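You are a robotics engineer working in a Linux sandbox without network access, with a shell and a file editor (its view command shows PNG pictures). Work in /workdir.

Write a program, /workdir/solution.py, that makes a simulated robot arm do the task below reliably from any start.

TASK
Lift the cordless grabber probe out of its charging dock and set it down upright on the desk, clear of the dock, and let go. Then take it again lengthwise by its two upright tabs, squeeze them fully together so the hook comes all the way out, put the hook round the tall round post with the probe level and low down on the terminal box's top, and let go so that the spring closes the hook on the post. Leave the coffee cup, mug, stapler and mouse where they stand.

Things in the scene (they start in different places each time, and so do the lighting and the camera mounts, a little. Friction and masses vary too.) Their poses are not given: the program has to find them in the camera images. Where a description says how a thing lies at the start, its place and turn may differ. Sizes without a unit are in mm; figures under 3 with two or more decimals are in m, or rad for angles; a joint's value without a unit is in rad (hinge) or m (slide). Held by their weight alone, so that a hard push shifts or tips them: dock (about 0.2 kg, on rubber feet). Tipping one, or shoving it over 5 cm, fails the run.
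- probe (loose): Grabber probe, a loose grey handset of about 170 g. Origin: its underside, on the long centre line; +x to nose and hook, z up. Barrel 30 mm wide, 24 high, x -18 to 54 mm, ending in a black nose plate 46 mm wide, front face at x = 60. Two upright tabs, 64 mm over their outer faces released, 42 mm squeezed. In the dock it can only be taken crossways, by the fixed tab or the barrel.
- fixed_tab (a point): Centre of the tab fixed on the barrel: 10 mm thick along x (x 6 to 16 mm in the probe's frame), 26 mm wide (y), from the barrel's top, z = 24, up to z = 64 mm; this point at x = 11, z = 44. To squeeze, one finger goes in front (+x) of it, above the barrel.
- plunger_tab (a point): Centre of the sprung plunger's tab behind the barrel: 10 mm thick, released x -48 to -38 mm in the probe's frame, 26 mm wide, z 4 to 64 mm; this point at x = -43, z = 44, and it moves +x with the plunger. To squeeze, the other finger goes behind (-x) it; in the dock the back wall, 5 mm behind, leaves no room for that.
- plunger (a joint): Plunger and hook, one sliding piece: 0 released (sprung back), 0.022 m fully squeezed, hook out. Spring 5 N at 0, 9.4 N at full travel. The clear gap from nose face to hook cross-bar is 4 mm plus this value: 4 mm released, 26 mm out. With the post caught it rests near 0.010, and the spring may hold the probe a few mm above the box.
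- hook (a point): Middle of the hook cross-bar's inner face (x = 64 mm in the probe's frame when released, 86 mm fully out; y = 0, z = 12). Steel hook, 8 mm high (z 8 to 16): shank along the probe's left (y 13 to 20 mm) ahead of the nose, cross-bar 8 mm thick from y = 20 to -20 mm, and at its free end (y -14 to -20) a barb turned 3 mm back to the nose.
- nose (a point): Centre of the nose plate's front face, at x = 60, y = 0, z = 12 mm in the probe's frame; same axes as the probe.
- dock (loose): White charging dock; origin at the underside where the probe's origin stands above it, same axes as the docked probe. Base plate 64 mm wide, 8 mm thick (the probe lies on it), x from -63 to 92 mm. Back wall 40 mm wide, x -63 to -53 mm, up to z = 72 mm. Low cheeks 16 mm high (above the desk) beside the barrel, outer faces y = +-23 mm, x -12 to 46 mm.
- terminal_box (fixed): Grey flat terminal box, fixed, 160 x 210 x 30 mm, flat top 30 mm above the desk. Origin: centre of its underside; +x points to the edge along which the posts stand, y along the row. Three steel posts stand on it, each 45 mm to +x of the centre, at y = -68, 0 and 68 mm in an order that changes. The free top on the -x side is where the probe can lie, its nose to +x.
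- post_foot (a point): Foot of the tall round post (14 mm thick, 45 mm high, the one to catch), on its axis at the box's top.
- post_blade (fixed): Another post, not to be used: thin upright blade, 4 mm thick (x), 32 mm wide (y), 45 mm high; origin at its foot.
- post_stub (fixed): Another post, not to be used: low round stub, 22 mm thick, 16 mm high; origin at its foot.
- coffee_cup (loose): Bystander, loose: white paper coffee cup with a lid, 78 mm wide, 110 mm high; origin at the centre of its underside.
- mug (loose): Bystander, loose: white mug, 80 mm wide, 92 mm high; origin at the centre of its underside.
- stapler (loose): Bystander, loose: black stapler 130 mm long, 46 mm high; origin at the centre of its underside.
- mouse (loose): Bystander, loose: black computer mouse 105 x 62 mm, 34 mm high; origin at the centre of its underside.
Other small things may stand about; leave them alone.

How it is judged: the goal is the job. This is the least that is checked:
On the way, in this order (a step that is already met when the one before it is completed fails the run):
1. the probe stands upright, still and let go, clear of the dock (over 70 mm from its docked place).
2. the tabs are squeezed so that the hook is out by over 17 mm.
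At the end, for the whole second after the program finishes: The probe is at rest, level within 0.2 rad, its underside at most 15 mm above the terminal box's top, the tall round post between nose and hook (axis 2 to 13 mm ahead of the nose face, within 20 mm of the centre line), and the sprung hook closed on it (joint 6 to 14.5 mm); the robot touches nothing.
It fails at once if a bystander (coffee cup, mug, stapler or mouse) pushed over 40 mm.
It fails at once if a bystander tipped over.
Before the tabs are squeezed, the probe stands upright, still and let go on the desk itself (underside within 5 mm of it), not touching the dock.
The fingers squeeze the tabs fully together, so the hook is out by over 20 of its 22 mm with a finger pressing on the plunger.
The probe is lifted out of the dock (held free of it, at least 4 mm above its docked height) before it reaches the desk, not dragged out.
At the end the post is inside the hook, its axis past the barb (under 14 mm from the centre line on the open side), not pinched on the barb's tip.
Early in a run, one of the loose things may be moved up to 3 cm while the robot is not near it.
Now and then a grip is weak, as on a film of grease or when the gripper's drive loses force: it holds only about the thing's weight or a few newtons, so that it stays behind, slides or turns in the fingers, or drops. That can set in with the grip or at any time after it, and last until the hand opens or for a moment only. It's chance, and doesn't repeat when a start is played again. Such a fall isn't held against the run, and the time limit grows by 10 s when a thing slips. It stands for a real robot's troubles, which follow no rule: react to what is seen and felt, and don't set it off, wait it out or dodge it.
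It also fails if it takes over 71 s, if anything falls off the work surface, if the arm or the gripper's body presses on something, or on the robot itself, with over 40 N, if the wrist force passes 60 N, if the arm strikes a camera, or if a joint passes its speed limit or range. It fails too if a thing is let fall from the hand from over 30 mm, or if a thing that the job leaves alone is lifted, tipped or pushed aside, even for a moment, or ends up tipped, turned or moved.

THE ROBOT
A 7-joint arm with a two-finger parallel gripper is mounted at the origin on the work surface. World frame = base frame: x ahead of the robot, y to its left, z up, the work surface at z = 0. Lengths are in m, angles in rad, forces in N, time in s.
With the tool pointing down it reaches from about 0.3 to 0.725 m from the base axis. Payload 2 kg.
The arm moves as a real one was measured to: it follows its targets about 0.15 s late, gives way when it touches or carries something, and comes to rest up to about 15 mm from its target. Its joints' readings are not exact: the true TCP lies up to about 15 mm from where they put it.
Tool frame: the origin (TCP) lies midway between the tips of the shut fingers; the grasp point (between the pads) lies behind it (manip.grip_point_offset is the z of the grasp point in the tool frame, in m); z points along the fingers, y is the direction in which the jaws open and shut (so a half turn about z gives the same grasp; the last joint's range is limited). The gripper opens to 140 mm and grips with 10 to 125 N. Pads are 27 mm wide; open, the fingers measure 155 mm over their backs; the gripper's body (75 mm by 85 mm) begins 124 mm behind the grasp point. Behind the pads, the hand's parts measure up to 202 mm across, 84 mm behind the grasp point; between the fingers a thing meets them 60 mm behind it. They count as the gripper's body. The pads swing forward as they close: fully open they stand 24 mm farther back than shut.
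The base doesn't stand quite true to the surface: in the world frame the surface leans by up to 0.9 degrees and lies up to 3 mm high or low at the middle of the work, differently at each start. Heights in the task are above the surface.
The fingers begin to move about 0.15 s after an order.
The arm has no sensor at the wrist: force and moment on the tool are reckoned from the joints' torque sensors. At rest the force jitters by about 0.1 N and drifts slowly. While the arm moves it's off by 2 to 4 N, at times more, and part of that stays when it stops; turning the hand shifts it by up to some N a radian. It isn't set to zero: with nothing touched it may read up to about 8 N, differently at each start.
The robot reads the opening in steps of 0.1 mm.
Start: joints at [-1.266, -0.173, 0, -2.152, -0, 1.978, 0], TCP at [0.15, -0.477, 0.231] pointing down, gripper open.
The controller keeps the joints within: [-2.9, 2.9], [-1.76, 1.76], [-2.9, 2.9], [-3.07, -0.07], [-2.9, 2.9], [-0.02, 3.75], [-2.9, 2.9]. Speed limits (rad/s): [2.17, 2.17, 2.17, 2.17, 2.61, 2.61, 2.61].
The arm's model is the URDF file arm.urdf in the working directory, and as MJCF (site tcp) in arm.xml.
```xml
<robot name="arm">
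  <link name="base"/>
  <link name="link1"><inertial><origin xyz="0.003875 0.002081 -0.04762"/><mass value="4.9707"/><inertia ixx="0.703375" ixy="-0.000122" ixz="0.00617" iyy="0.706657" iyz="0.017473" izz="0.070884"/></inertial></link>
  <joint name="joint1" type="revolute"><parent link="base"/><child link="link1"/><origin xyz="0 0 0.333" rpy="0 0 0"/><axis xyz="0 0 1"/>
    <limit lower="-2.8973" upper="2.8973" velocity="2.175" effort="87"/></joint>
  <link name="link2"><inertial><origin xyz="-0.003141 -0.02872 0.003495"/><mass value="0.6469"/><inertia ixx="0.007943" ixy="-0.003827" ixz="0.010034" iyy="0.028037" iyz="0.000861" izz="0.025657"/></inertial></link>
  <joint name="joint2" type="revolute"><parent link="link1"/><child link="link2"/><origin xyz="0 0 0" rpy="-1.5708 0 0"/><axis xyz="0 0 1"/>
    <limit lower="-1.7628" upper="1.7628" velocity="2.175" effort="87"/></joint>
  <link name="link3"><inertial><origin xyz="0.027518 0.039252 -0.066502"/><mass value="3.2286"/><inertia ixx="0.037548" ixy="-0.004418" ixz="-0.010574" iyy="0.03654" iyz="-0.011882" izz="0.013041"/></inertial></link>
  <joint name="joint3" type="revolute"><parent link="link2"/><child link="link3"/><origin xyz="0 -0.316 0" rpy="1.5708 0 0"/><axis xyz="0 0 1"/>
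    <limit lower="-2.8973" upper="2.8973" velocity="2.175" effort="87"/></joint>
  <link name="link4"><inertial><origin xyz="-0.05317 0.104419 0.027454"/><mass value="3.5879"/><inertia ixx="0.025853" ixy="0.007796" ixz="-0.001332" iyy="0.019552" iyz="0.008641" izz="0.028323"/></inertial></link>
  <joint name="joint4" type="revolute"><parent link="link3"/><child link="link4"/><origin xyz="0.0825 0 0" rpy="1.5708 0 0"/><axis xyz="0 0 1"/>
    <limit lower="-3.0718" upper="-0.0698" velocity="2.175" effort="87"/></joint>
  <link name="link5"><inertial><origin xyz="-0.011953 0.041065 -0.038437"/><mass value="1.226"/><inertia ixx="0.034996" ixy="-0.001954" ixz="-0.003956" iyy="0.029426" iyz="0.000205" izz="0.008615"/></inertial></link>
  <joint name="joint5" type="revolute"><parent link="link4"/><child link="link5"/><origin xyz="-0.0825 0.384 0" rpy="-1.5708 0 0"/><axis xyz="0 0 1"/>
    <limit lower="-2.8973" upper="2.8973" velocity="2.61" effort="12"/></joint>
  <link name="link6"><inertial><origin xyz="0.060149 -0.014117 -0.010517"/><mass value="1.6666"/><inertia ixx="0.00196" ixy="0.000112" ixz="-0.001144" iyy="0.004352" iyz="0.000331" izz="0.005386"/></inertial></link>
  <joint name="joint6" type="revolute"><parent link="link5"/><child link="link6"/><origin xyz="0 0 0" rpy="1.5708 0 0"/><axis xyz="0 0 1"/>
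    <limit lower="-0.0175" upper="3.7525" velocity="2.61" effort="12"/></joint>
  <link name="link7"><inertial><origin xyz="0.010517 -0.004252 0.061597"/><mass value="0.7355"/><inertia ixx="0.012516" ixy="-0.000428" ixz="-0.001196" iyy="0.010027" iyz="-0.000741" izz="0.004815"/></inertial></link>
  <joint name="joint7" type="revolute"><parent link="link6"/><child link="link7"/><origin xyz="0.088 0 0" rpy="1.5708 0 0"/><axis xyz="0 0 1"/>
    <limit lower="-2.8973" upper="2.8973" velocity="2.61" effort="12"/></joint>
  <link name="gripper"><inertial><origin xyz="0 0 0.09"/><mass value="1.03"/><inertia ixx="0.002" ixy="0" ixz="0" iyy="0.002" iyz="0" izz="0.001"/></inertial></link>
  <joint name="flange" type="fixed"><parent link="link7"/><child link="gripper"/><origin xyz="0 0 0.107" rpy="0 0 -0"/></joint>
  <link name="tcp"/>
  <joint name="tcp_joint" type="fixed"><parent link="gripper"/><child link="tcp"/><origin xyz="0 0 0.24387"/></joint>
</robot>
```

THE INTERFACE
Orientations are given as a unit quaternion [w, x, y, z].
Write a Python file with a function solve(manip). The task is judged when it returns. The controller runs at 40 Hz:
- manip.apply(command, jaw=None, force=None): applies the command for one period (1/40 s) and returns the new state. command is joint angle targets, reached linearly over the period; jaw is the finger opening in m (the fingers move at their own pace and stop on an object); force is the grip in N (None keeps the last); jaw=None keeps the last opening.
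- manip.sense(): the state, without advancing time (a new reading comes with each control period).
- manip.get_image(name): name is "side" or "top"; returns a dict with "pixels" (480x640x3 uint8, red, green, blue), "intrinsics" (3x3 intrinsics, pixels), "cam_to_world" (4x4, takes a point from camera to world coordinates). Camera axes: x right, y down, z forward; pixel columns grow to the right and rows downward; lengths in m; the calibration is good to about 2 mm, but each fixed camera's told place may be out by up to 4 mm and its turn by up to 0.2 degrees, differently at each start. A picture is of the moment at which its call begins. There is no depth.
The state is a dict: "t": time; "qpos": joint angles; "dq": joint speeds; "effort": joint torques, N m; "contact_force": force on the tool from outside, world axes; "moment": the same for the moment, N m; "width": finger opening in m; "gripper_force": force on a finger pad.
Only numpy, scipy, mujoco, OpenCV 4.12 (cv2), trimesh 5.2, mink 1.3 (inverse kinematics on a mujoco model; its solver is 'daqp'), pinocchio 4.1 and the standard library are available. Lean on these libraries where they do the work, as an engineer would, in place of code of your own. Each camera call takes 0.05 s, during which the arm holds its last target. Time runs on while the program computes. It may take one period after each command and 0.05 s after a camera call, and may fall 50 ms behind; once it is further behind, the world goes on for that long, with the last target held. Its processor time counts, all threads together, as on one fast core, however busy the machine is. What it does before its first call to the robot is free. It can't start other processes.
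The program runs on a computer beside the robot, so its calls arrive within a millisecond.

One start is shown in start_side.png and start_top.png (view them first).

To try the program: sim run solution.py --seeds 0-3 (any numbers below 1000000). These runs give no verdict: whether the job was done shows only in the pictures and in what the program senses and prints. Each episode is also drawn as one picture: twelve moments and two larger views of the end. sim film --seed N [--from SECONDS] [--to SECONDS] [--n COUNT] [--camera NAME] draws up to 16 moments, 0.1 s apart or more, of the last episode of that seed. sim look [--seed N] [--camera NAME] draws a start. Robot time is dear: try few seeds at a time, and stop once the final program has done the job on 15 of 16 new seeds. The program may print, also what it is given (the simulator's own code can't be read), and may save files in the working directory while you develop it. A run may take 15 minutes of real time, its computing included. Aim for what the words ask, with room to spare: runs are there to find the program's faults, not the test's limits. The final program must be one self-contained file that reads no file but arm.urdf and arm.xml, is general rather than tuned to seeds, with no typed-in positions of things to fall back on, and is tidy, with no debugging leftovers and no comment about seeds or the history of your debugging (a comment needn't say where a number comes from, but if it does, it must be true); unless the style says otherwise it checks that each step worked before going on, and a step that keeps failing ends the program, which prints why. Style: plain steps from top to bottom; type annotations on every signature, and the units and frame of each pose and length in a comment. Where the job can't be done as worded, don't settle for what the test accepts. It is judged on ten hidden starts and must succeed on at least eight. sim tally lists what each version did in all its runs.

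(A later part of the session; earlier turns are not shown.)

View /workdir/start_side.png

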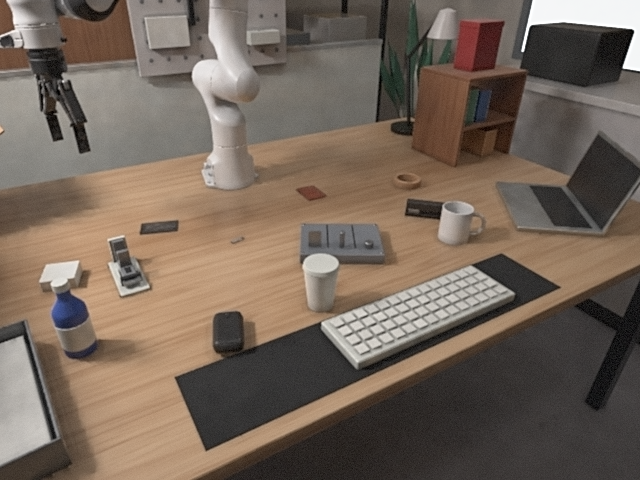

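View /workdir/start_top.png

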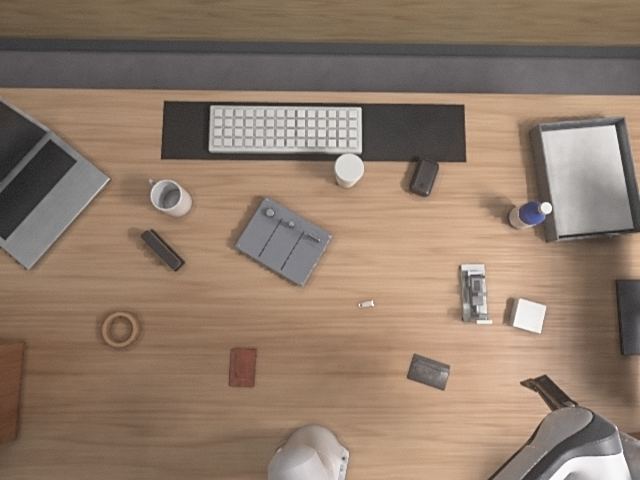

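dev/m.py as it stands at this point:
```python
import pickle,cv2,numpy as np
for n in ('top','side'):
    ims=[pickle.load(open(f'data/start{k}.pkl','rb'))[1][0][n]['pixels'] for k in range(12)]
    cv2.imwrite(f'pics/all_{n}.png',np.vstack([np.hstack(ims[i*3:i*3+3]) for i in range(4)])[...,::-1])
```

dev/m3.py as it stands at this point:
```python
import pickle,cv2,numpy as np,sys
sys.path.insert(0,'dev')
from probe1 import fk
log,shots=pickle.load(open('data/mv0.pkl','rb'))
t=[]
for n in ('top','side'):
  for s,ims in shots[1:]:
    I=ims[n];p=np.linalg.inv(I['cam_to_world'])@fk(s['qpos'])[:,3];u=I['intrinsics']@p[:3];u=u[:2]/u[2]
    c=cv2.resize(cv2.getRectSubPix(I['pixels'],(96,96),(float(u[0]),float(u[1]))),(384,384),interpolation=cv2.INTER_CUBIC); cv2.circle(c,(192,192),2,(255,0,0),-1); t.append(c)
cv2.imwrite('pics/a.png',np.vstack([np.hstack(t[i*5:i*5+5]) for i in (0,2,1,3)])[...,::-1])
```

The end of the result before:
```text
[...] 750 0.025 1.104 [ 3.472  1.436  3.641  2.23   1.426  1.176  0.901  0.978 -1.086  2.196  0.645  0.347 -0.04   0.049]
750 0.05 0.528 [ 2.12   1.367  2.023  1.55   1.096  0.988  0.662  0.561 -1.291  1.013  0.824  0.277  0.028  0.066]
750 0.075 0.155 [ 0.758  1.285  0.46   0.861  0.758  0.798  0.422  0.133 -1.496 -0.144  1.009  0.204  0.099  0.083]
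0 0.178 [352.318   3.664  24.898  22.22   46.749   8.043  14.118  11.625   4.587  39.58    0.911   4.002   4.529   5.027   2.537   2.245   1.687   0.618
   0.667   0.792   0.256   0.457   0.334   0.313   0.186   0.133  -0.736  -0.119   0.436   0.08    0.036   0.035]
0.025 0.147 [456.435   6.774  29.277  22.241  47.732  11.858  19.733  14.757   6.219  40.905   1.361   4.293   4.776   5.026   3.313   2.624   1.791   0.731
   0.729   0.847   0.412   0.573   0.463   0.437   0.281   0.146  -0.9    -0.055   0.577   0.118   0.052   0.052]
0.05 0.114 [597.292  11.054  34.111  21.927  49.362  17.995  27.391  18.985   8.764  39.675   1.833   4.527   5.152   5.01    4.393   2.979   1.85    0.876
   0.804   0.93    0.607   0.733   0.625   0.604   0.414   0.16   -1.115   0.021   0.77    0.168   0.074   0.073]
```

```bash
cd /workdir; cat > dev/p1_vision.py <<'E'
"""Move the grabber probe from its dock to the desk, then hook it on the tall round post.

Units: metres, radians, newtons and seconds, except where a comment says mm or px.
A pose is a 4x4 matrix that takes points from a thing's own frame to the world frame.
The world frame is the robot's base frame as the side camera sees it: the top camera and
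the arm's joint readings are both corrected to agree with that camera.
"""
from __future__ import annotations

from collections import deque
from dataclasses import dataclass
from itertools import permutations
from typing import Any, Callable, Sequence

import cv2
import mink
import mujoco
import numpy as np
import trimesh
from scipy.spatial.transform import Rotation

Array = np.ndarray
cv2.setNumThreads(1)


class StepFailed(Exception):
    """A step did not work; the message says why."""


# ---------------------------------------------------------------- poses

def pose_at(x: float = 0.0, y: float = 0.0, z: float = 0.0, yaw: float = 0.0) -> Array:
    """Level pose at x, y, z (m), turned by yaw (rad) about z, in the parent frame."""
    pose = np.eye(4)
    pose[:3, :3] = Rotation.from_euler("z", yaw).as_matrix()
    pose[:3, 3] = x, y, z
    return pose


def shifted(pose: Array, shift: Sequence[float]) -> Array:
    """The pose moved by shift (m, world axes)."""
    return pose_at(*shift) @ pose


def yaw_of(pose: Array) -> float:
    """Heading of the pose's x axis (rad, world)."""
    return float(np.arctan2(pose[1, 0], pose[0, 0]))


def tilt_of(pose: Array) -> float:
    """Angle (rad) between the pose's z axis and the parent frame's."""
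    return float(np.arccos(np.clip(pose[2, 2], -1.0, 1.0)))


def levelled(pose: Array) -> Array:
    """The pose with its tilt taken out."""
    return pose_at(*pose[:3, 3], yaw_of(pose))


def transform(pose: Array, points: Array) -> Array:
    """Points (m) taken from the pose's own frame to its parent frame."""
    return points @ pose[:3, :3].T + pose[:3, 3]


def nudged(pose: Array, steps: Array) -> Array:
    """One pose per row of steps: a shift (m) and a rotation vector (rad), both in world axes."""
    poses = np.tile(pose, (len(steps), 1, 1))
    poses[:, :3, :3] = Rotation.from_rotvec(steps[:, 3:]).as_matrix() @ pose[:3, :3]
    poses[:, :3, 3] += steps[:, :3]
    return poses


def wrapped(angle: Any) -> Any:
    """The angle (rad) brought into [-pi, pi)."""
    return (angle + np.pi) % (2 * np.pi) - np.pi


# ---------------------------------------------------------------- cameras

class View:
    """One camera picture, its calibration and the edge features that shapes are matched to."""

    def __init__(self, image: dict[str, Any], shift: Array) -> None:
        """shift: correction to the camera's told place (m, world)."""
        camera = shifted(np.array(image["cam_to_world"]), shift)
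        self.eye = camera[:3, 3]  # m, world
        self.projection = np.array(image["intrinsics"]) @ np.linalg.inv(camera)[:3]
        colour = cv2.log(image["pixels"].astype(np.float32) + 12)
        red, green, blue = cv2.split(colour)
        self.shade = (red + green + blue) / 3

        # Colour ratios tell wood from other things in light and shadow alike.
        warmth, redness = cv2.blur(red - blue, (2, 2), anchor=(0, 0)), cv2.blur(red - green, (3, 3))
        warmth = cv2.GaussianBlur(red - blue, (0, 0), 0.7)
        desk = self.project(np.mgrid[0.3:0.7:20j, -0.4:0.4:30j, 0:0:1j].reshape(3, -1).T)
        self.wood = np.clip((warmth / np.median(sample(warmth, desk)) - 0.3) / 0.5, 0, 1)
        self.wood[redness > np.median(sample(redness, desk)) + 0.22] = 0

        # Features: edge direction without sign, towards brighter, towards wood; two channels each.
        gx, gy = (cv2.Scharr(self.shade, -1, *order, scale=1 / 32) for order in ((1, 0), (0, 1)))
        wx, wy = (cv2.Scharr(self.wood, -1, *order, scale=1 / 12) for order in ((1, 0), (0, 1)))
        size = cv2.magnitude(gx, gy) + 1e-6
        unsigned, signed = 1 / (size * (size + 0.1)), 1 / (size + 0.2)
        self.features = cv2.merge([(gx * gx - gy * gy) * unsigned, 2 * gx * gy * unsigned,
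                                   gx * signed, gy * signed, wx, wy])

    def project(self, points: Array) -> Array:
        """Pixel positions (px) of points (m, world)."""
        scaled = points @ self.projection[:, :3].T + self.projection[:, 3]
        return scaled[..., :2] / scaled[..., 2:]


def sample(image: Array, pixels: Array) -> Array:
    """The image's values at a list or a grid of pixel positions (px)."""
    grid = np.ascontiguousarray(pixels, np.float32).reshape(len(pixels), -1, 2)
    return cv2.remap(image, grid, None, cv2.INTER_LINEAR).reshape(pixels.shape[:-1] + image.shape[2:])


# ---------------------------------------------------------------- shapes

@dataclass
class Part:
    """A convex piece of a thing (m, the thing's frame)."""
    mesh: trimesh.Trimesh
    dark: bool = False  # darker than what surrounds it
    weight: float = 1.0  # how much its edges count; 0 if it only hides other parts


def block(x: Sequence[float], y: Sequence[float], z: Sequence[float], **look: Any) -> Part:
    """A cuboid between the given bounds (mm, the thing's frame)."""
    return Part(trimesh.creation.box(bounds=np.array([x, y, z]).T / 1000), **look)


def peg(x: float, y: float, z: Sequence[float], diameter: float) -> Part:
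    """An upright cylinder (mm, the thing's frame)."""
    axis = np.array([[x, y, z[0]], [x, y, z[1]]]) / 1000
    return Part(trimesh.creation.cylinder(diameter / 2000, segment=axis, sections=12))


class Shape:
    """Points along the edges of a thing's parts (m, the thing's frame)."""

    def __init__(self, parts: Sequence[Part], spacing: float = 0.004) -> None:
        """spacing: between points on an edge (m)."""
        rows, planes = [], []
        for part in parts:
            mesh = part.mesh
            offsets = (mesh.face_normals * mesh.triangles_center).sum(1)
            planes.append(np.unique(np.c_[mesh.face_normals, offsets].round(6), axis=0))
            for ends, faces, angle in zip(mesh.vertices[mesh.face_adjacency_edges], mesh.face_adjacency,
                                          mesh.face_adjacency_angles):
                length = np.linalg.norm(ends[1] - ends[0])
                if angle < 0.01 or length < 0.003 or not part.weight:
                    continue
                count = int(np.ceil(length / spacing))
                common = np.r_[(ends[1] - ends[0]) / length, mesh.face_normals[faces].ravel(),
                               part.weight * length / count / spacing, part.dark, angle > 1]
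                points = np.linspace(ends[0], ends[1], 2 * count + 1)[1::2]
                rows.append(np.c_[points, np.tile(common, (count, 1))])
        table = np.vstack(rows)
        self.points, self.along, self.normal_a, self.normal_b = np.split(table[:, :12], 4, axis=1)
        self.weight, self.dark, self.sharp = table[:, 12], table[:, 13] > 0, table[:, 14] > 0
        self.planes = np.vstack(planes)
        self.first_planes = np.cumsum([0] + [len(p) for p in planes[:-1]])

    def blocks(self, eye: Array, points: Array, reach: float) -> Array:
        """Whether each line from the eye to reach times as far as a point meets a part (own frame)."""
        slope = (points - eye) @ self.planes[:, :3].T + 1e-12
        crossing = (self.planes[:, 3] - 0.0001 - self.planes[:, :3] @ eye) / slope
        enter = np.maximum.reduceat(np.where(slope < 0, crossing, 0), self.first_planes, axis=1)
        leave = np.minimum.reduceat(np.where(slope > 0, crossing, reach), self.first_planes, axis=1)
        return (enter < leave).any(1)

    def outline(self, pose: Array, view: View) -> tuple[Array, Array]:
        """Edge points the view can see (m, own frame) and the features to expect at each."""
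        eye = transform(np.linalg.inv(pose), view.eye)
        sight = eye - self.points
        front_a, front_b = (self.normal_a * sight).sum(1) > 0, (self.normal_b * sight).sum(1) > 0
        rim = front_a != front_b
        keep = np.flatnonzero(rim | (front_a & self.sharp & ~self.dark))
        keep = keep[~self.blocks(eye, self.points[keep], 1.0)]
        points, rim, dark = self.points[keep], rim[keep], self.dark[keep]

        outward = np.cross(self.along[keep], sight[keep])
        outward *= np.sign((outward * (self.normal_a + self.normal_b)[keep]).sum(1, keepdims=True))
        length = np.linalg.norm(outward, axis=1, keepdims=True) + 1e-9
        beside = points + 0.003 * outward / length
        normal = view.project(transform(pose, beside)) - view.project(transform(pose, points))
        nx, ny = (normal / (np.linalg.norm(normal, axis=1, keepdims=True) + 1e-9)).T
        unsigned = np.where(rim, 1.0, 0.5) * ~dark
        on_wood = rim & ~dark & ~self.blocks(eye, beside, 9.0)
        expected = np.c_[(nx * nx - ny * ny) * unsigned, 2 * nx * ny * unsigned,
                         nx * dark, ny * dark, nx * on_wood, ny * on_wood]
        expected *= self.weight[keep, None] * length / np.linalg.norm(sight[keep], axis=1, keepdims=True)
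        return points, (expected / np.linalg.norm(expected.reshape(-1, 2), axis=1).sum()).astype(np.float32)


def probe_parts(out: float, lift: float = 0.0) -> list[Part]:
    """The probe with its hook out by `out`, its underside at z = lift (mm, probe frame)."""
    parts = [block((-18, 54), (-15, 15), (0, 24)),  # barrel
             block((24, 46), (-8, 8), (23, 24.2), dark=True),  # display
             block((54, 60), (-23, 23), (0, 24), dark=True, weight=2),  # nose plate
             block((6, 16), (-13, 13), (24, 64)),  # fixed tab
             block((out - 48, out - 38), (-13, 13), (4, 64)),  # plunger tab
             block((out + 64, out + 72), (-20, 20), (8, 16), weight=0.5),  # cross-bar
             block((60, out + 64), (13, 20), (8, 16), weight=0.5)]  # shank
    for part in parts:
        part.mesh.apply_translation([0, 0, lift / 1000])
    return parts


def post_parts(order: Sequence[str]) -> list[Part]:
    """The three posts, named in order of rising y (mm, box frame)."""
    return [block((43, 47), (y - 16, y + 16), (30, 75)) if name == "blade"
            else peg(45, y, (30, 75), 14) if name == "tall" else peg(45, y, (30, 46), 22)
            for name, y in zip(order, (-68, 0, 68))]


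DOCK_PARTS = [block((-63, 92), (-32, 32), (2, 8)), block((-63, -53), (-20, 20), (8, 72))]
DOCKED = Shape(DOCK_PARTS + probe_parts(0, lift=8))
PROBE, PROBE_SQUEEZED = Shape(probe_parts(0)), Shape(probe_parts(22))
BOX = Shape([block((-80, 80), (-105, 105), (0, 30))]  # the body and the two dark lines on its top
            + [block((-70, 50), (y - 2, y + 2), (29, 30.2), dark=True) for y in (-34, 34)], 0.007)
POSTS = {order: Shape(post_parts(order), 0.002) for order in permutations(("tall", "stub", "blade"))}


# ---------------------------------------------------------------- matching shapes to pictures

SLIDE = np.eye(6)[[0, 1]]  # ways a pose may be varied, as rows for nudged(), of like effect per m
ON_PLANE = np.vstack([SLIDE, [0, 0, 0, 0, 0, 15]])
UPRIGHT = np.vstack([ON_PLANE, [0, 0, 1, 0, 0, 0]])
ANY_WAY = np.vstack([UPRIGHT, [0, 0, 0, 25, 0, 0], [0, 0, 0, 0, 25, 0]])
SCATTER = np.random.default_rng(0).normal(size=(100, 6))
SCATTER = np.vstack([np.zeros(6), SCATTER, -SCATTER])


def match(shape: Shape, poses: Array, views: Sequence[View]) -> Array:
    """How well the shape fits the pictures at each of some similar poses; about 0 for no fit."""
    total = np.zeros(len(poses))
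    for view in views:
        points, expected = shape.outline(poses[0], view)
        scaled = (view.projection @ poses).astype(np.float32) @ np.c_[points, np.ones(len(points))].T.astype(np.float32)
        found = cv2.remap(view.features, scaled[:, 0] / scaled[:, 2], scaled[:, 1] / scaled[:, 2], cv2.INTER_LINEAR)
        total += found.reshape(len(poses), -1) @ expected.ravel()
    return total / len(views)


def fit(shape: Shape, pose: Array, views: Sequence[View], ways: Array, spread: float) -> tuple[Array, float]:
    """The best pose near the given one, and its match; spread (m) is how far off it may be."""
    while True:
        poses = nudged(pose, spread * SCATTER[:, :len(ways)] @ ways)
        scores = match(shape, poses, views)
        pose = poses[scores.argmax()]
        if spread < 0.0004:
            return pose, float(scores.max())
        spread *= 0.55 if len(ways) < 5 else 0.8


def scan(shape: Shape, pose: Array, view: View, ways: Array, reach: float) -> tuple[Array, float]:
    """The best pose on a grid within reach (m) of the given one along two ways, and its match."""
    ticks = np.arange(-reach, reach + 1e-6, 0.003)
    grid = np.stack(np.meshgrid(ticks, ticks), -1).reshape(-1, 2)
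    poses = nudged(pose, np.vstack([[0, 0], grid]) @ ways)
    scores = match(shape, poses, [view])
    return poses[scores.argmax()], float(scores.max())


CELL = 0.005  # m
DESK = np.moveaxis(np.mgrid[0.15:0.85:CELL, -0.65:0.65:CELL], 0, -1)  # x, y of map cells (m, world)


def clutter(view: View, height: float) -> Array:
    """Map over DESK: 1 where the view shows no wood in line with a point at that height (m, world)."""
    return 1 - sample(view.wood, view.project(np.dstack([DESK, np.full(DESK.shape[:2], height)])))


def rectangles(top: View, size: Sequence[float], height: float) -> list[Array]:
    """Poses (world, z = 0) at which a patch of that size (m) at that height (m) may lie on the wood."""
    patches = clutter(top, height)
    x, y = np.mgrid[-32:33, -32:33] * CELL
    yaws = np.linspace(0, np.pi, 24, endpoint=False)
    scores = []
    for yaw in yaws:
        outside = np.maximum(abs(x * np.cos(yaw) + y * np.sin(yaw)) - size[0] / 2,
                             abs(y * np.cos(yaw) - x * np.sin(yaw)) - size[1] / 2)
        inner, ring = outside < 0, (outside > 0) & (outside < 0.02)
        scores.append(cv2.filter2D(patches, -1, inner / inner.sum() - ring / ring.sum()))
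    best, which = np.max(scores, axis=0), np.argmax(scores, axis=0)
    poses = []
    for _ in range(3):
        cell = np.unravel_index(best.argmax(), best.shape)
        poses += [pose_at(*DESK[cell], 0, yaws[which[cell]] + turn) for turn in (0, np.pi)]
        best[np.linalg.norm(DESK - DESK[cell], axis=2) < 0.06] = -1
    return poses


def triangulate(shape: Shape, pose: Array, top: View, side: View) -> tuple[Array, Array]:
    """From a pose fitted in the top view: the true pose, and the top camera's shift (m, world)."""
    from_top = pose[:3, 3]
    top_ray = from_top - top.eye
    top_ray /= np.linalg.norm(top_ray)
    gap = np.cross(top_ray, from_top - side.eye)
    gap /= np.linalg.norm(gap)
    ways = np.c_[[top_ray, gap], np.zeros((2, 3))]
    pose, _ = fit(shape, scan(shape, pose, side, ways, 0.018)[0], [side], ways, 0.002)
    return pose, gap * (gap @ (pose[:3, 3] - from_top))


def find_dock(top: View) -> tuple[Array, float]:
    """Pose of the dock with the probe in it (world, z = 0), and its match."""
    guesses = [pose @ pose_at(x=-0.0145) for pose in rectangles(top, (0.155, 0.064), 0.01)]
    return max((fit(DOCKED, pose, [top], ON_PLANE, 0.005) for pose in guesses), key=lambda found: found[1])


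def find_box(top: View) -> tuple[Array, float]:
    """Pose of the terminal box (world, z = 0), and its match."""
    guesses = rectangles(top, (0.16, 0.21), 0.025)[:4]
    return max((fit(BOX, pose, [top], ON_PLANE, 0.005) for pose in guesses), key=lambda found: found[1])
E
cat > dev/tv.py <<'E'
import sys,pickle,time;sys.path.insert(0,'dev')
from p1_vision import *
np.set_printoptions(precision=1,suppress=True,linewidth=160)
def draw(im,view,items,c,r=44,S=440):
    u=view.project(c); u=np.round(u).astype(int); k=S/(2*r)
    t=cv2.resize(cv2.getRectSubPix(im,(2*r,2*r),(u[0]-.5,u[1]-.5)),(S,S),interpolation=cv2.INTER_CUBIC)
    for sh,pose in items:
        for p in view.project(transform(pose,sh.outline(pose,view)[0])):
            cv2.circle(t,tuple(int(v) for v in (p-u+r+.5)*k),1,(255,0,0),-1)
    return t
if __name__=='__main__':
  T=[];A=[];B=[]
  for k in range(12):
    ims=pickle.load(open(f'data/start{k}.pkl','rb'))[1][0]
    t0=time.process_time()
    top,side=View(ims['top'],np.zeros(3)),View(ims['side'],np.zeros(3));t1=time.process_time()
    d,ds=find_dock(top);b,bs=find_box(top)
    d2,g1=triangulate(DOCKED,d,top,side);b2,g2=triangulate(BOX,b,top,side)
    top2=View(ims['top'],g2)
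    sc=sorted([(fit(s,b2,[top2],SLIDE,.0005)[1]+fit(s,b2,[side],SLIDE,.0005)[1],o) for o,s in POSTS.items()])[::-1]
    print(k,f'{t1-t0:.2f} {time.process_time()-t1:.2f} | {ds:.2f} {match(DOCKED,d2[None],[side])[0]:.2f} {bs:.2f} {match(BOX,b2[None],[side])[0]:.2f}',d2[:3,3]*1e3,round(yaw_of(d2),2),b2[:3,3]*1e3,round(yaw_of(b2),2),g1*1e3,g2*1e3,sc[0][1],round(sc[0][0],2),round(sc[1][0],2))
    T.append(np.hstack([draw(ims['top']['pixels'],top,[(DOCKED,d)],d[:3,3],S=330),draw(ims['side']['pixels'],side,[(DOCKED,d2)],d2[:3,3]+[0,0,.02],S=330)]))
    for L,P,z in ((A,d,.032),(B,b,.03)):
        g=np.moveaxis(np.mgrid[-.1:.1:400j,-.11:.11:440j,z:z:1j],0,-1)[:,:,0]
        L.append(sample(ims['top']['pixels'],top.project(transform(P,g))))
  cv2.imwrite('pics/a.png',np.vstack([np.hstack(T[i*3:i*3+3]) for i in range(4)])[...,::-1])
  cv2.imwrite('pics/b.png',cv2.resize(np.hstack([np.mean(A,0),np.mean(B,0)]).astype(np.uint8),None,fx=2,fy=2)[...,::-1])
E
python3 dev/tv.py
```

View /workdir/pics/a.png

View /workdir/pics/b.png

```text
0 0.05 0.90 | 0.56 0.39 0.72 0.36 [ 497.3 -421.9    3.7] -0.91 [596.3  52.1   6.8] -0.24 [-0.9 -2.8  0.8] [-1.6 -2.7 -0.5] ('blade', 'tall', 'stub') 0.27 0.16
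1 0.10 0.88 | 0.52 0.36 0.54 0.38 [ 357.5 -321.5   -0.7] -0.14 [595.4 262.7  -5.7] 0.73 [-1.6 -4.6  1.2] [-1.5 -2.2 -0.7] ('tall', 'stub', 'blade') 0.37 0.24
2 0.06 0.93 | 0.50 0.49 0.57 0.40 [ 534.  -370.8    2.4] 0.52 [492.5 200.2   3. ] 0.01 [-0.3 -0.8  0.2] [0.3 0.6 0.1] ('tall', 'stub', 'blade') 0.37 0.26
3 0.05 0.90 | 0.52 0.50 0.56 0.30 [ 585.9 -257.9   -2.6] -0.32 [641.6  29.4  -2.6] 0.19 [ 1.9  4.4 -0.6] [2.3 3.9 0.6] ('stub', 'blade', 'tall') 0.38 0.22
4 0.06 0.89 | 0.52 0.49 0.51 0.42 [ 441.4 -282.    -4. ] -0.3 [598.8 161.5   2.9] 0.23 [-0.8 -2.   0.4] [-0.3 -0.5 -0.1] ('blade', 'tall', 'stub') 0.37 0.19
5 0.05 0.91 | 0.48 0.43 0.60 0.39 [ 456.3 -419.5   -8.5] -0.26 [461.3  -8.2  -5.1] -0.19 [ 0.7  2.2 -0.7] [0.5 1.  0. ] ('stub', 'tall', 'blade') 0.26 0.21
6 0.05 0.92 | 0.56 0.50 0.59 0.38 [ 462.1 -312.1   -1.2] -0.75 [525.3 266.6   5.8] 0.14 [-0.2 -0.5  0.1] [0.7 1.  0.3] ('stub', 'blade', 'tall') 0.41 0.23
7 0.05 0.90 | 0.52 0.47 0.53 0.46 [ 494.2 -215.7    2.1] 0.35 [607.2 136.8   0.9] -0.28 [ 2.1  4.9 -0.7] [2.9 4.4 1. ] ('stub', 'tall', 'blade') 0.3 0.22
8 0.05 0.88 | 0.52 0.45 0.53 0.38 [ 413.2 -356.7    2.6] 0.14 [551.2  82.9   0.2] 0.16 [-0.7 -1.8  0.5] [-0.7 -1.1 -0.1] ('stub', 'tall', 'blade') 0.32 0.24
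9 0.05 0.91 | 0.51 0.44 0.54 0.38 [ 556.6 -321.     3.2] -0.32 [647.3 -15.    1. ] -0.13 [-1.3 -3.3  0.7] [-2.3 -4.1 -0.4] ('tall', 'blade', 'stub') 0.34 0.2
10 0.03 0.96 | 0.52 0.42 0.60 0.40 [ 562.9 -233.7   -1. ] -0.53 [608.5  55.5  -3.1] -0.75 [ 0.  0. -0.] [0.3 0.6 0.1] ('blade', 'stub', 'tall') 0.36 0.21
11 0.06 0.89 | 0.48 0.44 0.58 0.33 [ 568.  -318.2    4.2] 0.63 [561.8 102.    7.7] -0.16 [ 0.9  2.4 -0.5] [2.3 4.  0.6] ('stub', 'tall', 'blade') 0.32 0.23
```

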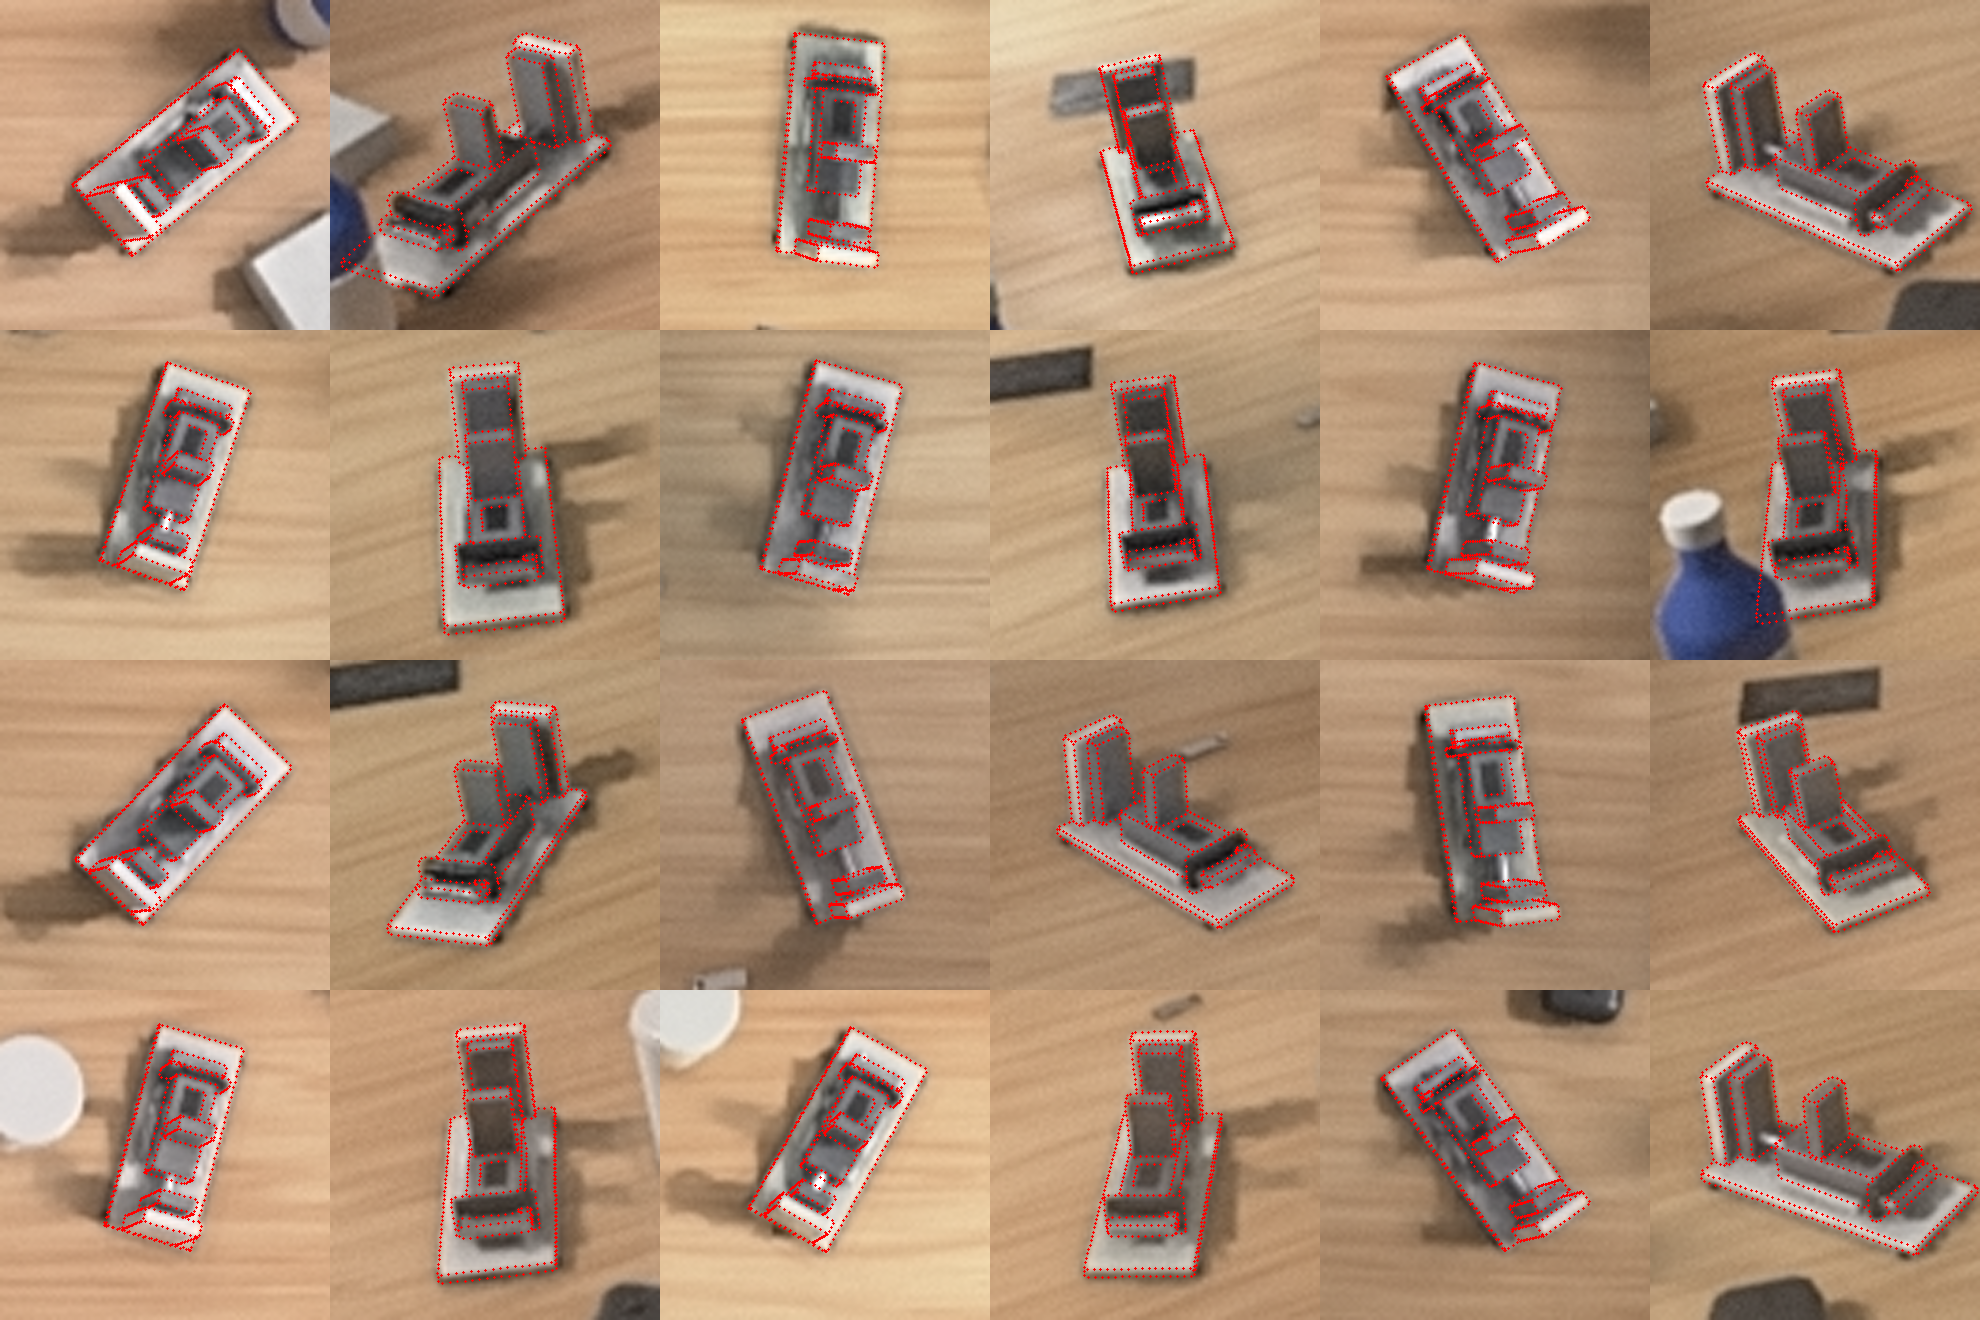

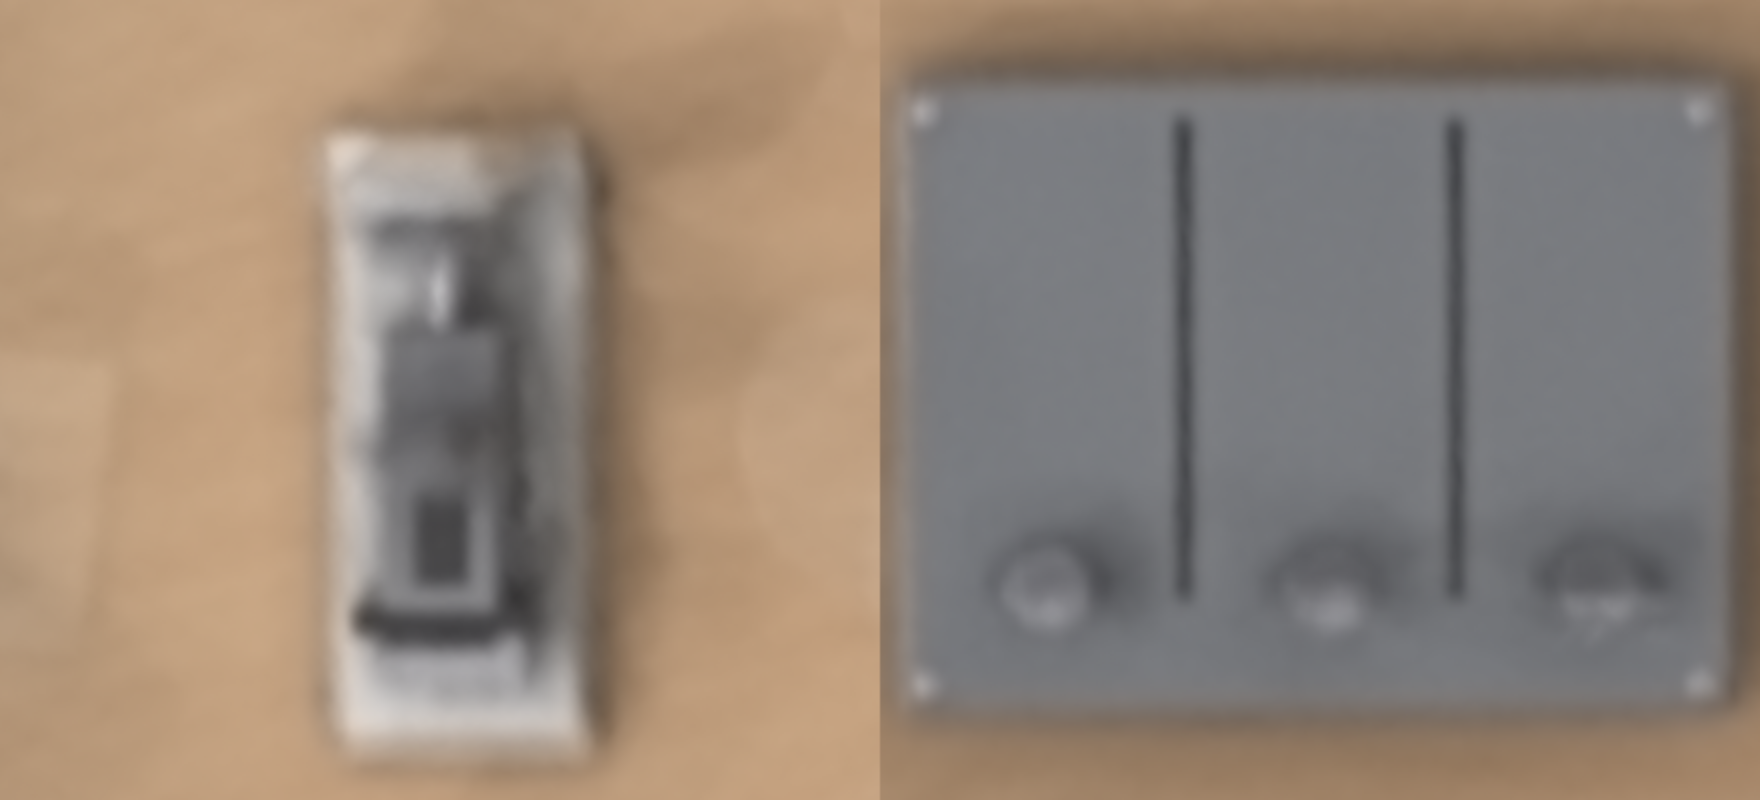

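```bash
cd /workdir; cat >> dev/ident.py <<'E'
print()
for L in (.07,.075,.08,.085,.09):
  f=least_squares(lambda y:res(np.r_[x0[:18],y],L),x0[18:]);print(L,f.fun.std().round(3),f.x)
E
python3 dev/ident.py | tail -5
cat > dev/p2_arm.py <<'E'


# ---------------------------------------------------------------- the arm

PERIOD = 1 / 40  # s
LAG = 3  # periods before the drives act on a target
JOINT_STIFFNESS = np.array([40.0, 30, 50, 25, 35, 25, 10])  # N m/rad
JOINT_DAMPING = np.array([4.0, 6, 5, 5, 3, 2, 1])  # N m s/rad
FLANGE_STIFFNESS = np.repeat([750.0, 15.0], 3)  # N/m, N m/rad
FLANGE_DAMPING = np.repeat([37.0, 2.0], 3)  # N s/m, N m s/rad
FRICTION = np.array([0.6, 1.2, 0.35, 0.75, 0.7, 0.75, 0.38])  # N m
SAG = np.array([0, -1.5, 0, 1.0, 0, 0, 0])  # N m, torque the drives need just to stand still


class Arm:
    """Moves the TCP along straight lines, making up for the drives' friction and softness."""

    def __init__(self, manip: Any, model: mujoco.MjModel) -> None:
        self.manip, self.model = manip, model
        self.kinematics = mink.Configuration(model)
        self.reach = mink.FrameTask("tcp", "site", position_cost=1.0, orientation_cost=0.5, lm_damping=1e-3)
        self.elbow = mink.PostureTask(model, cost=[0, 0, 0.02, 0, 0, 0, 0])
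        self.elbow.set_target(np.zeros(7))
        self.limits = [mink.ConfigurationLimit(model, min_distance_from_limits=0.1)]
        self.state = manip.sense()
        self.plan = deque([self.state["qpos"].copy()] * (LAG + 1), maxlen=LAG + 1)  # rad, latest last
        self.forces = deque([self.state["contact_force"]] * 6, maxlen=6)  # N, world
        self.speed, self.slip, self.trim = np.zeros(7), np.zeros(7), SAG.copy()
        self.jaw, self.grip = 0.14, 40.0  # m, N
        # What the readings are off by: seven joint angles (rad), then the base's place (m, world).
        self.error = np.zeros(10)
        self.doubt = np.diag(np.r_[np.full(7, 0.006), np.full(3, 0.004)] ** 2)

    def tcp_at(self, joints: Array) -> Array:
        """True pose of the TCP (world) when the joints read so (rad)."""
        self.kinematics.update(joints + self.error[:7])
        return shifted(self.kinematics.get_transform_frame_to_world("tcp", "site").as_matrix(), self.error[7:])

    @property
    def tcp(self) -> Array:
        """Pose of the TCP now (world)."""
        return self.tcp_at(self.state["qpos"])

    @property
    def force(self) -> Array:
        """Smoothed force on the tool (N, world), not set to zero."""
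        return np.mean(self.forces, axis=0)

    def jacobian(self, joints: Array, body: bool = False) -> Array:
        """World velocity and spin of the TCP, or of the flange if body, per joint speed."""
        self.kinematics.update(joints)
        matrix = np.zeros((6, 7))
        of, index = (mujoco.mj_jacBody, self.model.body("gripper").id) if body else (mujoco.mj_jacSite, 0)
        of(self.model, self.kinematics.data, matrix[:3], matrix[3:], index)
        return matrix

    def correct(self, axes: Array, offsets: Array, noise: float) -> None:
        """Kalman update: the TCP was found offsets (m) away along the axes (world), to within noise (m)."""
        effect = axes @ np.c_[self.jacobian(self.state["qpos"])[:3], np.eye(3)]
        spread = effect @ self.doubt @ effect.T + noise ** 2 * np.eye(len(axes))
        gain = self.doubt @ effect.T @ np.linalg.inv(spread)
        self.error += gain @ offsets
        self.doubt -= gain @ effect @ self.doubt

    def joints_for(self, tcp: Array, start: Array, rounds: int = 2) -> Array:
        """Joint readings (rad) near start that put the TCP at the pose (world)."""
        self.reach.set_target(mink.SE3.from_matrix(shifted(tcp, -self.error[7:])))
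        self.kinematics.update(start + self.error[:7])
        for _ in range(rounds):
            step = mink.solve_ik(self.kinematics, [self.reach, self.elbow], 1.0, "daqp", 1e-5, limits=self.limits)
            self.kinematics.integrate_inplace(step, 1.0)
        return self.kinematics.q - self.error[:7]

    def step(self, joints: Array, firm: bool = True) -> None:
        """Aim for the joint angles (rad) for one period; unless firm, give way to what is touched."""
        speed = (joints - self.plan[-1]) / PERIOD
        behind = self.plan[0] - self.state["qpos"]
        jacobian = self.jacobian(joints, body=True)
        stiffness = jacobian.T * FLANGE_STIFFNESS @ jacobian + np.diag(JOINT_STIFFNESS)
        damping = jacobian.T * FLANGE_DAMPING @ jacobian + np.diag(JOINT_DAMPING)
        inertia = np.zeros(7)
        mujoco.mj_makeM(self.model, self.kinematics.data)
        mujoco.mj_mulM(self.model, self.kinematics.data, inertia, np.clip((speed - self.speed) / PERIOD, -4, 4))

        # Lean on each joint's friction in the direction the joint has to go.
        pull = np.sign(behind) * np.maximum(abs(behind) - DEAD, 0) * firm
        self.slip = np.clip(self.slip + (speed + KS * pull) * PERIOD / S0, -1, 1)
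        self.trim += KI * PERIOD * stiffness @ np.clip(pull, -0.01, 0.01)
        torque = inertia + damping @ speed + FF * FRICTION * self.slip + self.trim
        target = joints + KP * pull + np.linalg.solve(stiffness, torque)

        self.plan.append(joints)
        self.speed = speed
        self.state = self.manip.apply(np.clip(target, *self.model.jnt_range.T), self.jaw, self.grip)
        self.forces.append(self.state["contact_force"])

    def wait(self, seconds: float, firm: bool = False) -> None:
        """Hold still."""
        for _ in range(round(seconds / PERIOD)):
            self.step(self.plan[-1], firm)

    def settle(self, tolerance: float = 0.0007) -> None:
        """Wait, for up to a second, until the TCP rests within tolerance (m) of its aim."""
        aim = self.tcp_at(self.plan[-1])
        self.wait(LAG * PERIOD, firm=True)
        for _ in range(40):
            self.step(self.plan[-1])
            if np.linalg.norm((self.tcp - aim)[:3, 3]) < tolerance and abs(self.state["dq"]).max() < 0.02:
                return

    def move(self, goal: Array, speed: float = 0.35) -> None:
        """Take the TCP straight to the goal (world) at a mean speed of at most speed (m/s)."""
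        start = self.tcp_at(self.plan[-1])
        turn = Rotation.from_matrix(goal[:3, :3] @ start[:3, :3].T).as_rotvec()
        change = np.r_[(goal - start)[:3, 3], turn]
        distance, angle = np.linalg.norm(change[:3]), np.linalg.norm(turn)
        seconds = max(0.3, distance / speed, 2.2 * distance ** 0.5, angle / 1.0, angle ** 0.5)
        u = np.linspace(0, 1, int(seconds / PERIOD) + 1)[1:]
        for pose in nudged(start, np.outer(u ** 3 * (10 - 15 * u + 6 * u * u), change)):
            self.step(self.joints_for(pose, self.plan[-1]))
DEAD,KS,S0,KI,FF,KP=.0003,3,.001,2,.9,.3
E
cat > dev/fake.py <<'E'
import mujoco,numpy as np
class Fake:
    def __init__(s,seed):
        r=np.random.default_rng(seed);s.r=r
        s.m=mujoco.MjModel.from_xml_path('arm.xml');s.m.opt.timestep=.0025;s.m.opt.gravity[:]=0;s.m.opt.integrator=3
        s.m.dof_frictionloss[:]=np.array([.65,1.27,.38,.8,.72,.78,.4])*r.uniform(.7,1.3,7);s.m.dof_solimp[:,:2]=.9999;s.m.dof_solref[:,0]=.005
        s.d=mujoco.MjData(s.m);s.d.qpos[:]=[-1.266,-.173,0,-2.152,0,1.978,0];s.h=[s.d.qpos.copy()]*40;s.b=np.array([0,1.5,0,-1,0,0,0])+r.normal(size=7)*[.1,.7,.1,.5,.1,.1,.05];s.L=r.integers(26,36);s.log=[]
    def sense(s): return dict(t=s.d.time,qpos=s.d.qpos+s.r.normal(size=7)*2e-5,dq=s.d.qvel+s.r.normal(size=7)*.003,contact_force=np.zeros(3))
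    def apply(s,c,j,f):
        s.h+=list(np.linspace(s.h[-1],c,11)[1:]);J=np.zeros((6,7))
        for i in range(10):
            mujoco.mj_step1(s.m,s.d);mujoco.mj_jacBody(s.m,s.d,J[:3],J[3:],8)
            s.d.qfrc_applied[:]=(J.T*np.repeat([750,15],3)@J+np.diag([40,30,50,25,35,25,10]))@(s.h[-10+i-s.L]-s.d.qpos)-(J.T*np.repeat([37,2],3)@J+np.diag([4,6,5,5,3,2,1]))@s.d.qvel+s.b
            mujoco.mj_step2(s.m,s.d)
        return s.sense()
E
cat > dev/tc.py <<'E'
import sys,itertools;sys.path.insert(0,'dev')
from multiprocessing import Pool
exec(open('dev/p1_vision.py').read()+open('dev/p2_arm.py').read())
from fake import Fake
np.set_printoptions(precision=2,suppress=True,linewidth=160)
DOWN=np.diag([1.,-1,-1,1])
def run(P):
    global DEAD,KS,S0,KI,FF,KP
    DEAD,KS,S0,KI,FF,KP=P;E=[];M=[];R=[];V=[]
    for seed in range(4):
        f=Fake(seed);a=Arm(f,mujoco.MjModel.from_xml_path('arm.xml'));st=a.step;cur=[]
        def step(j,firm=True):
            st(j,firm);cur.append(np.linalg.norm((a.tcp-a.tcp_at(a.plan[0]))[:2,3]))
        a.step=step
        for i,g in enumerate([(.5,-.3,.2,0),(.5,-.3,.1,0),(.503,-.296,.1,0),(.503,-.296,.04,0),(.503,-.296,.07,0),(.42,-.15,.07,-1),(.42,-.15,.04,-1),(.55,.1,.1,-1.5),(.58,.1,.1,-1.5),(.578,.103,.1,-1.5),(.578,.103,.06,-1.5)]):
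            G=pose_at(*g)@DOWN;cur.clear();a.move(G);
            if i in (3,4,6,10):M.append(max(cur))
            a.wait(.4,True);E.append(np.linalg.norm((a.tcp-G)[:3,3]));R.append(Rotation.from_matrix(a.tcp[:3,:3].T@G[:3,:3]).magnitude());V.append(abs(f.d.qvel).max())
    return P,np.array([np.mean(E),np.max(E),np.mean(M),np.max(M),np.mean(R),np.mean(V)])*1e3
if __name__=='__main__':
    res=Pool(4).map(run,list(itertools.product([.0003],[0,1,3],[.0005,.002],[1,2.5],[.7,.95],[0,.4,.8])))
    for p,r in sorted(res,key=lambda x:x[1][0]+x[1][2]*.5)[:20]:print(p,r)
E
OMP_NUM_THREADS=1 python3 dev/tc.py
```

```text
0.07 0.144 [ 1.031  1.301  0.772  0.999  0.826  0.836  0.47   0.219 -1.455  0.087  0.972  0.218  0.085  0.08 ]
0.075 0.155 [ 0.758  1.285  0.46   0.861  0.758  0.798  0.422  0.133 -1.496 -0.144  1.009  0.204  0.099  0.083]
0.08 0.23 [ 0.485  1.266  0.159  0.722  0.69   0.76   0.373  0.046 -1.538 -0.369  1.048  0.188  0.114  0.087]
0.085 0.33 [ 0.211  1.247 -0.142  0.582  0.621  0.721  0.325 -0.042 -1.579 -0.595  1.086  0.173  0.129  0.091]
0.09 0.437 [-0.063  1.228 -0.442  0.443  0.552  0.683  0.277 -0.13  -1.62  -0.82   1.124  0.157  0.143  0.094]
(0.0003, 3, 0.0005, 1, 0.95, 0) [ 1.16  2.42  1.36  2.48  2.91 10.03]
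(0.0003, 3, 0.002, 1, 0.95, 0.4) [ 1.26  2.82  1.31  1.92  3.05 17.05]
(0.0003, 1, 0.0005, 1, 0.95, 0.4) [ 1.26  2.74  1.31  2.27  2.93 15.41]
(0.0003, 1, 0.0005, 1, 0.95, 0) [ 1.2   2.45  1.49  2.43  3.03 16.09]
(0.0003, 3, 0.002, 1, 0.95, 0) [ 1.27  2.5   1.48  2.6   3.02 15.83]
(0.0003, 3, 0.0005, 1, 0.95, 0.4) [ 1.33  2.83  1.39  2.59  2.68 15.68]
(0.0003, 1, 0.0005, 1, 0.7, 0.4) [1.04 1.98 2.03 3.66 4.32 9.33]
(0.0003, 3, 0.002, 2.5, 0.95, 0.4) [ 1.39  3.58  1.37  2.22  3.63 28.57]
(0.0003, 3, 0.002, 1, 0.7, 0.4) [1.11 2.13 2.05 3.65 4.32 8.86]
(0.0003, 3, 0.0005, 2.5, 0.95, 0) [ 1.37  2.99  1.52  2.75  3.38 16.5 ]
(0.0003, 1, 0.0005, 2.5, 0.7, 0.4) [ 1.33  3.74  1.61  3.4   4.65 16.61]
(0.0003, 3, 0.002, 2.5, 0.7, 0.4) [ 1.32  3.91  1.65  3.28  4.6  18.45]
(0.0003, 1, 0.002, 1, 0.95, 0.4) [1.45 3.32 1.41 2.8  3.48 9.26]
(0.0003, 1, 0.0005, 2.5, 0.95, 0.4) [ 1.43  3.28  1.49  2.65  3.28 25.14]
(0.0003, 3, 0.002, 2.5, 0.95, 0) [ 1.33  2.76  1.7   2.82  3.5  26.9 ]
(0.0003, 1, 0.0005, 2.5, 0.95, 0) [ 1.39  2.86  1.59  2.64  3.62 26.84]
(0.0003, 3, 0.0005, 1, 0.7, 0.4) [1.15 2.8  2.12 4.44 4.34 7.79]
(0.0003, 1, 0.002, 1, 0.95, 0.8) [ 1.49  3.87  1.44  2.42  4.05 20.91]
(0.0003, 3, 0.0005, 2.5, 0.7, 0.4) [ 1.36  3.34  1.73  3.64  4.48 12.75]
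(0.0003, 1, 0.002, 2.5, 0.95, 0.4) [ 1.55  3.71  1.47  2.94  4.64 20.83]
```

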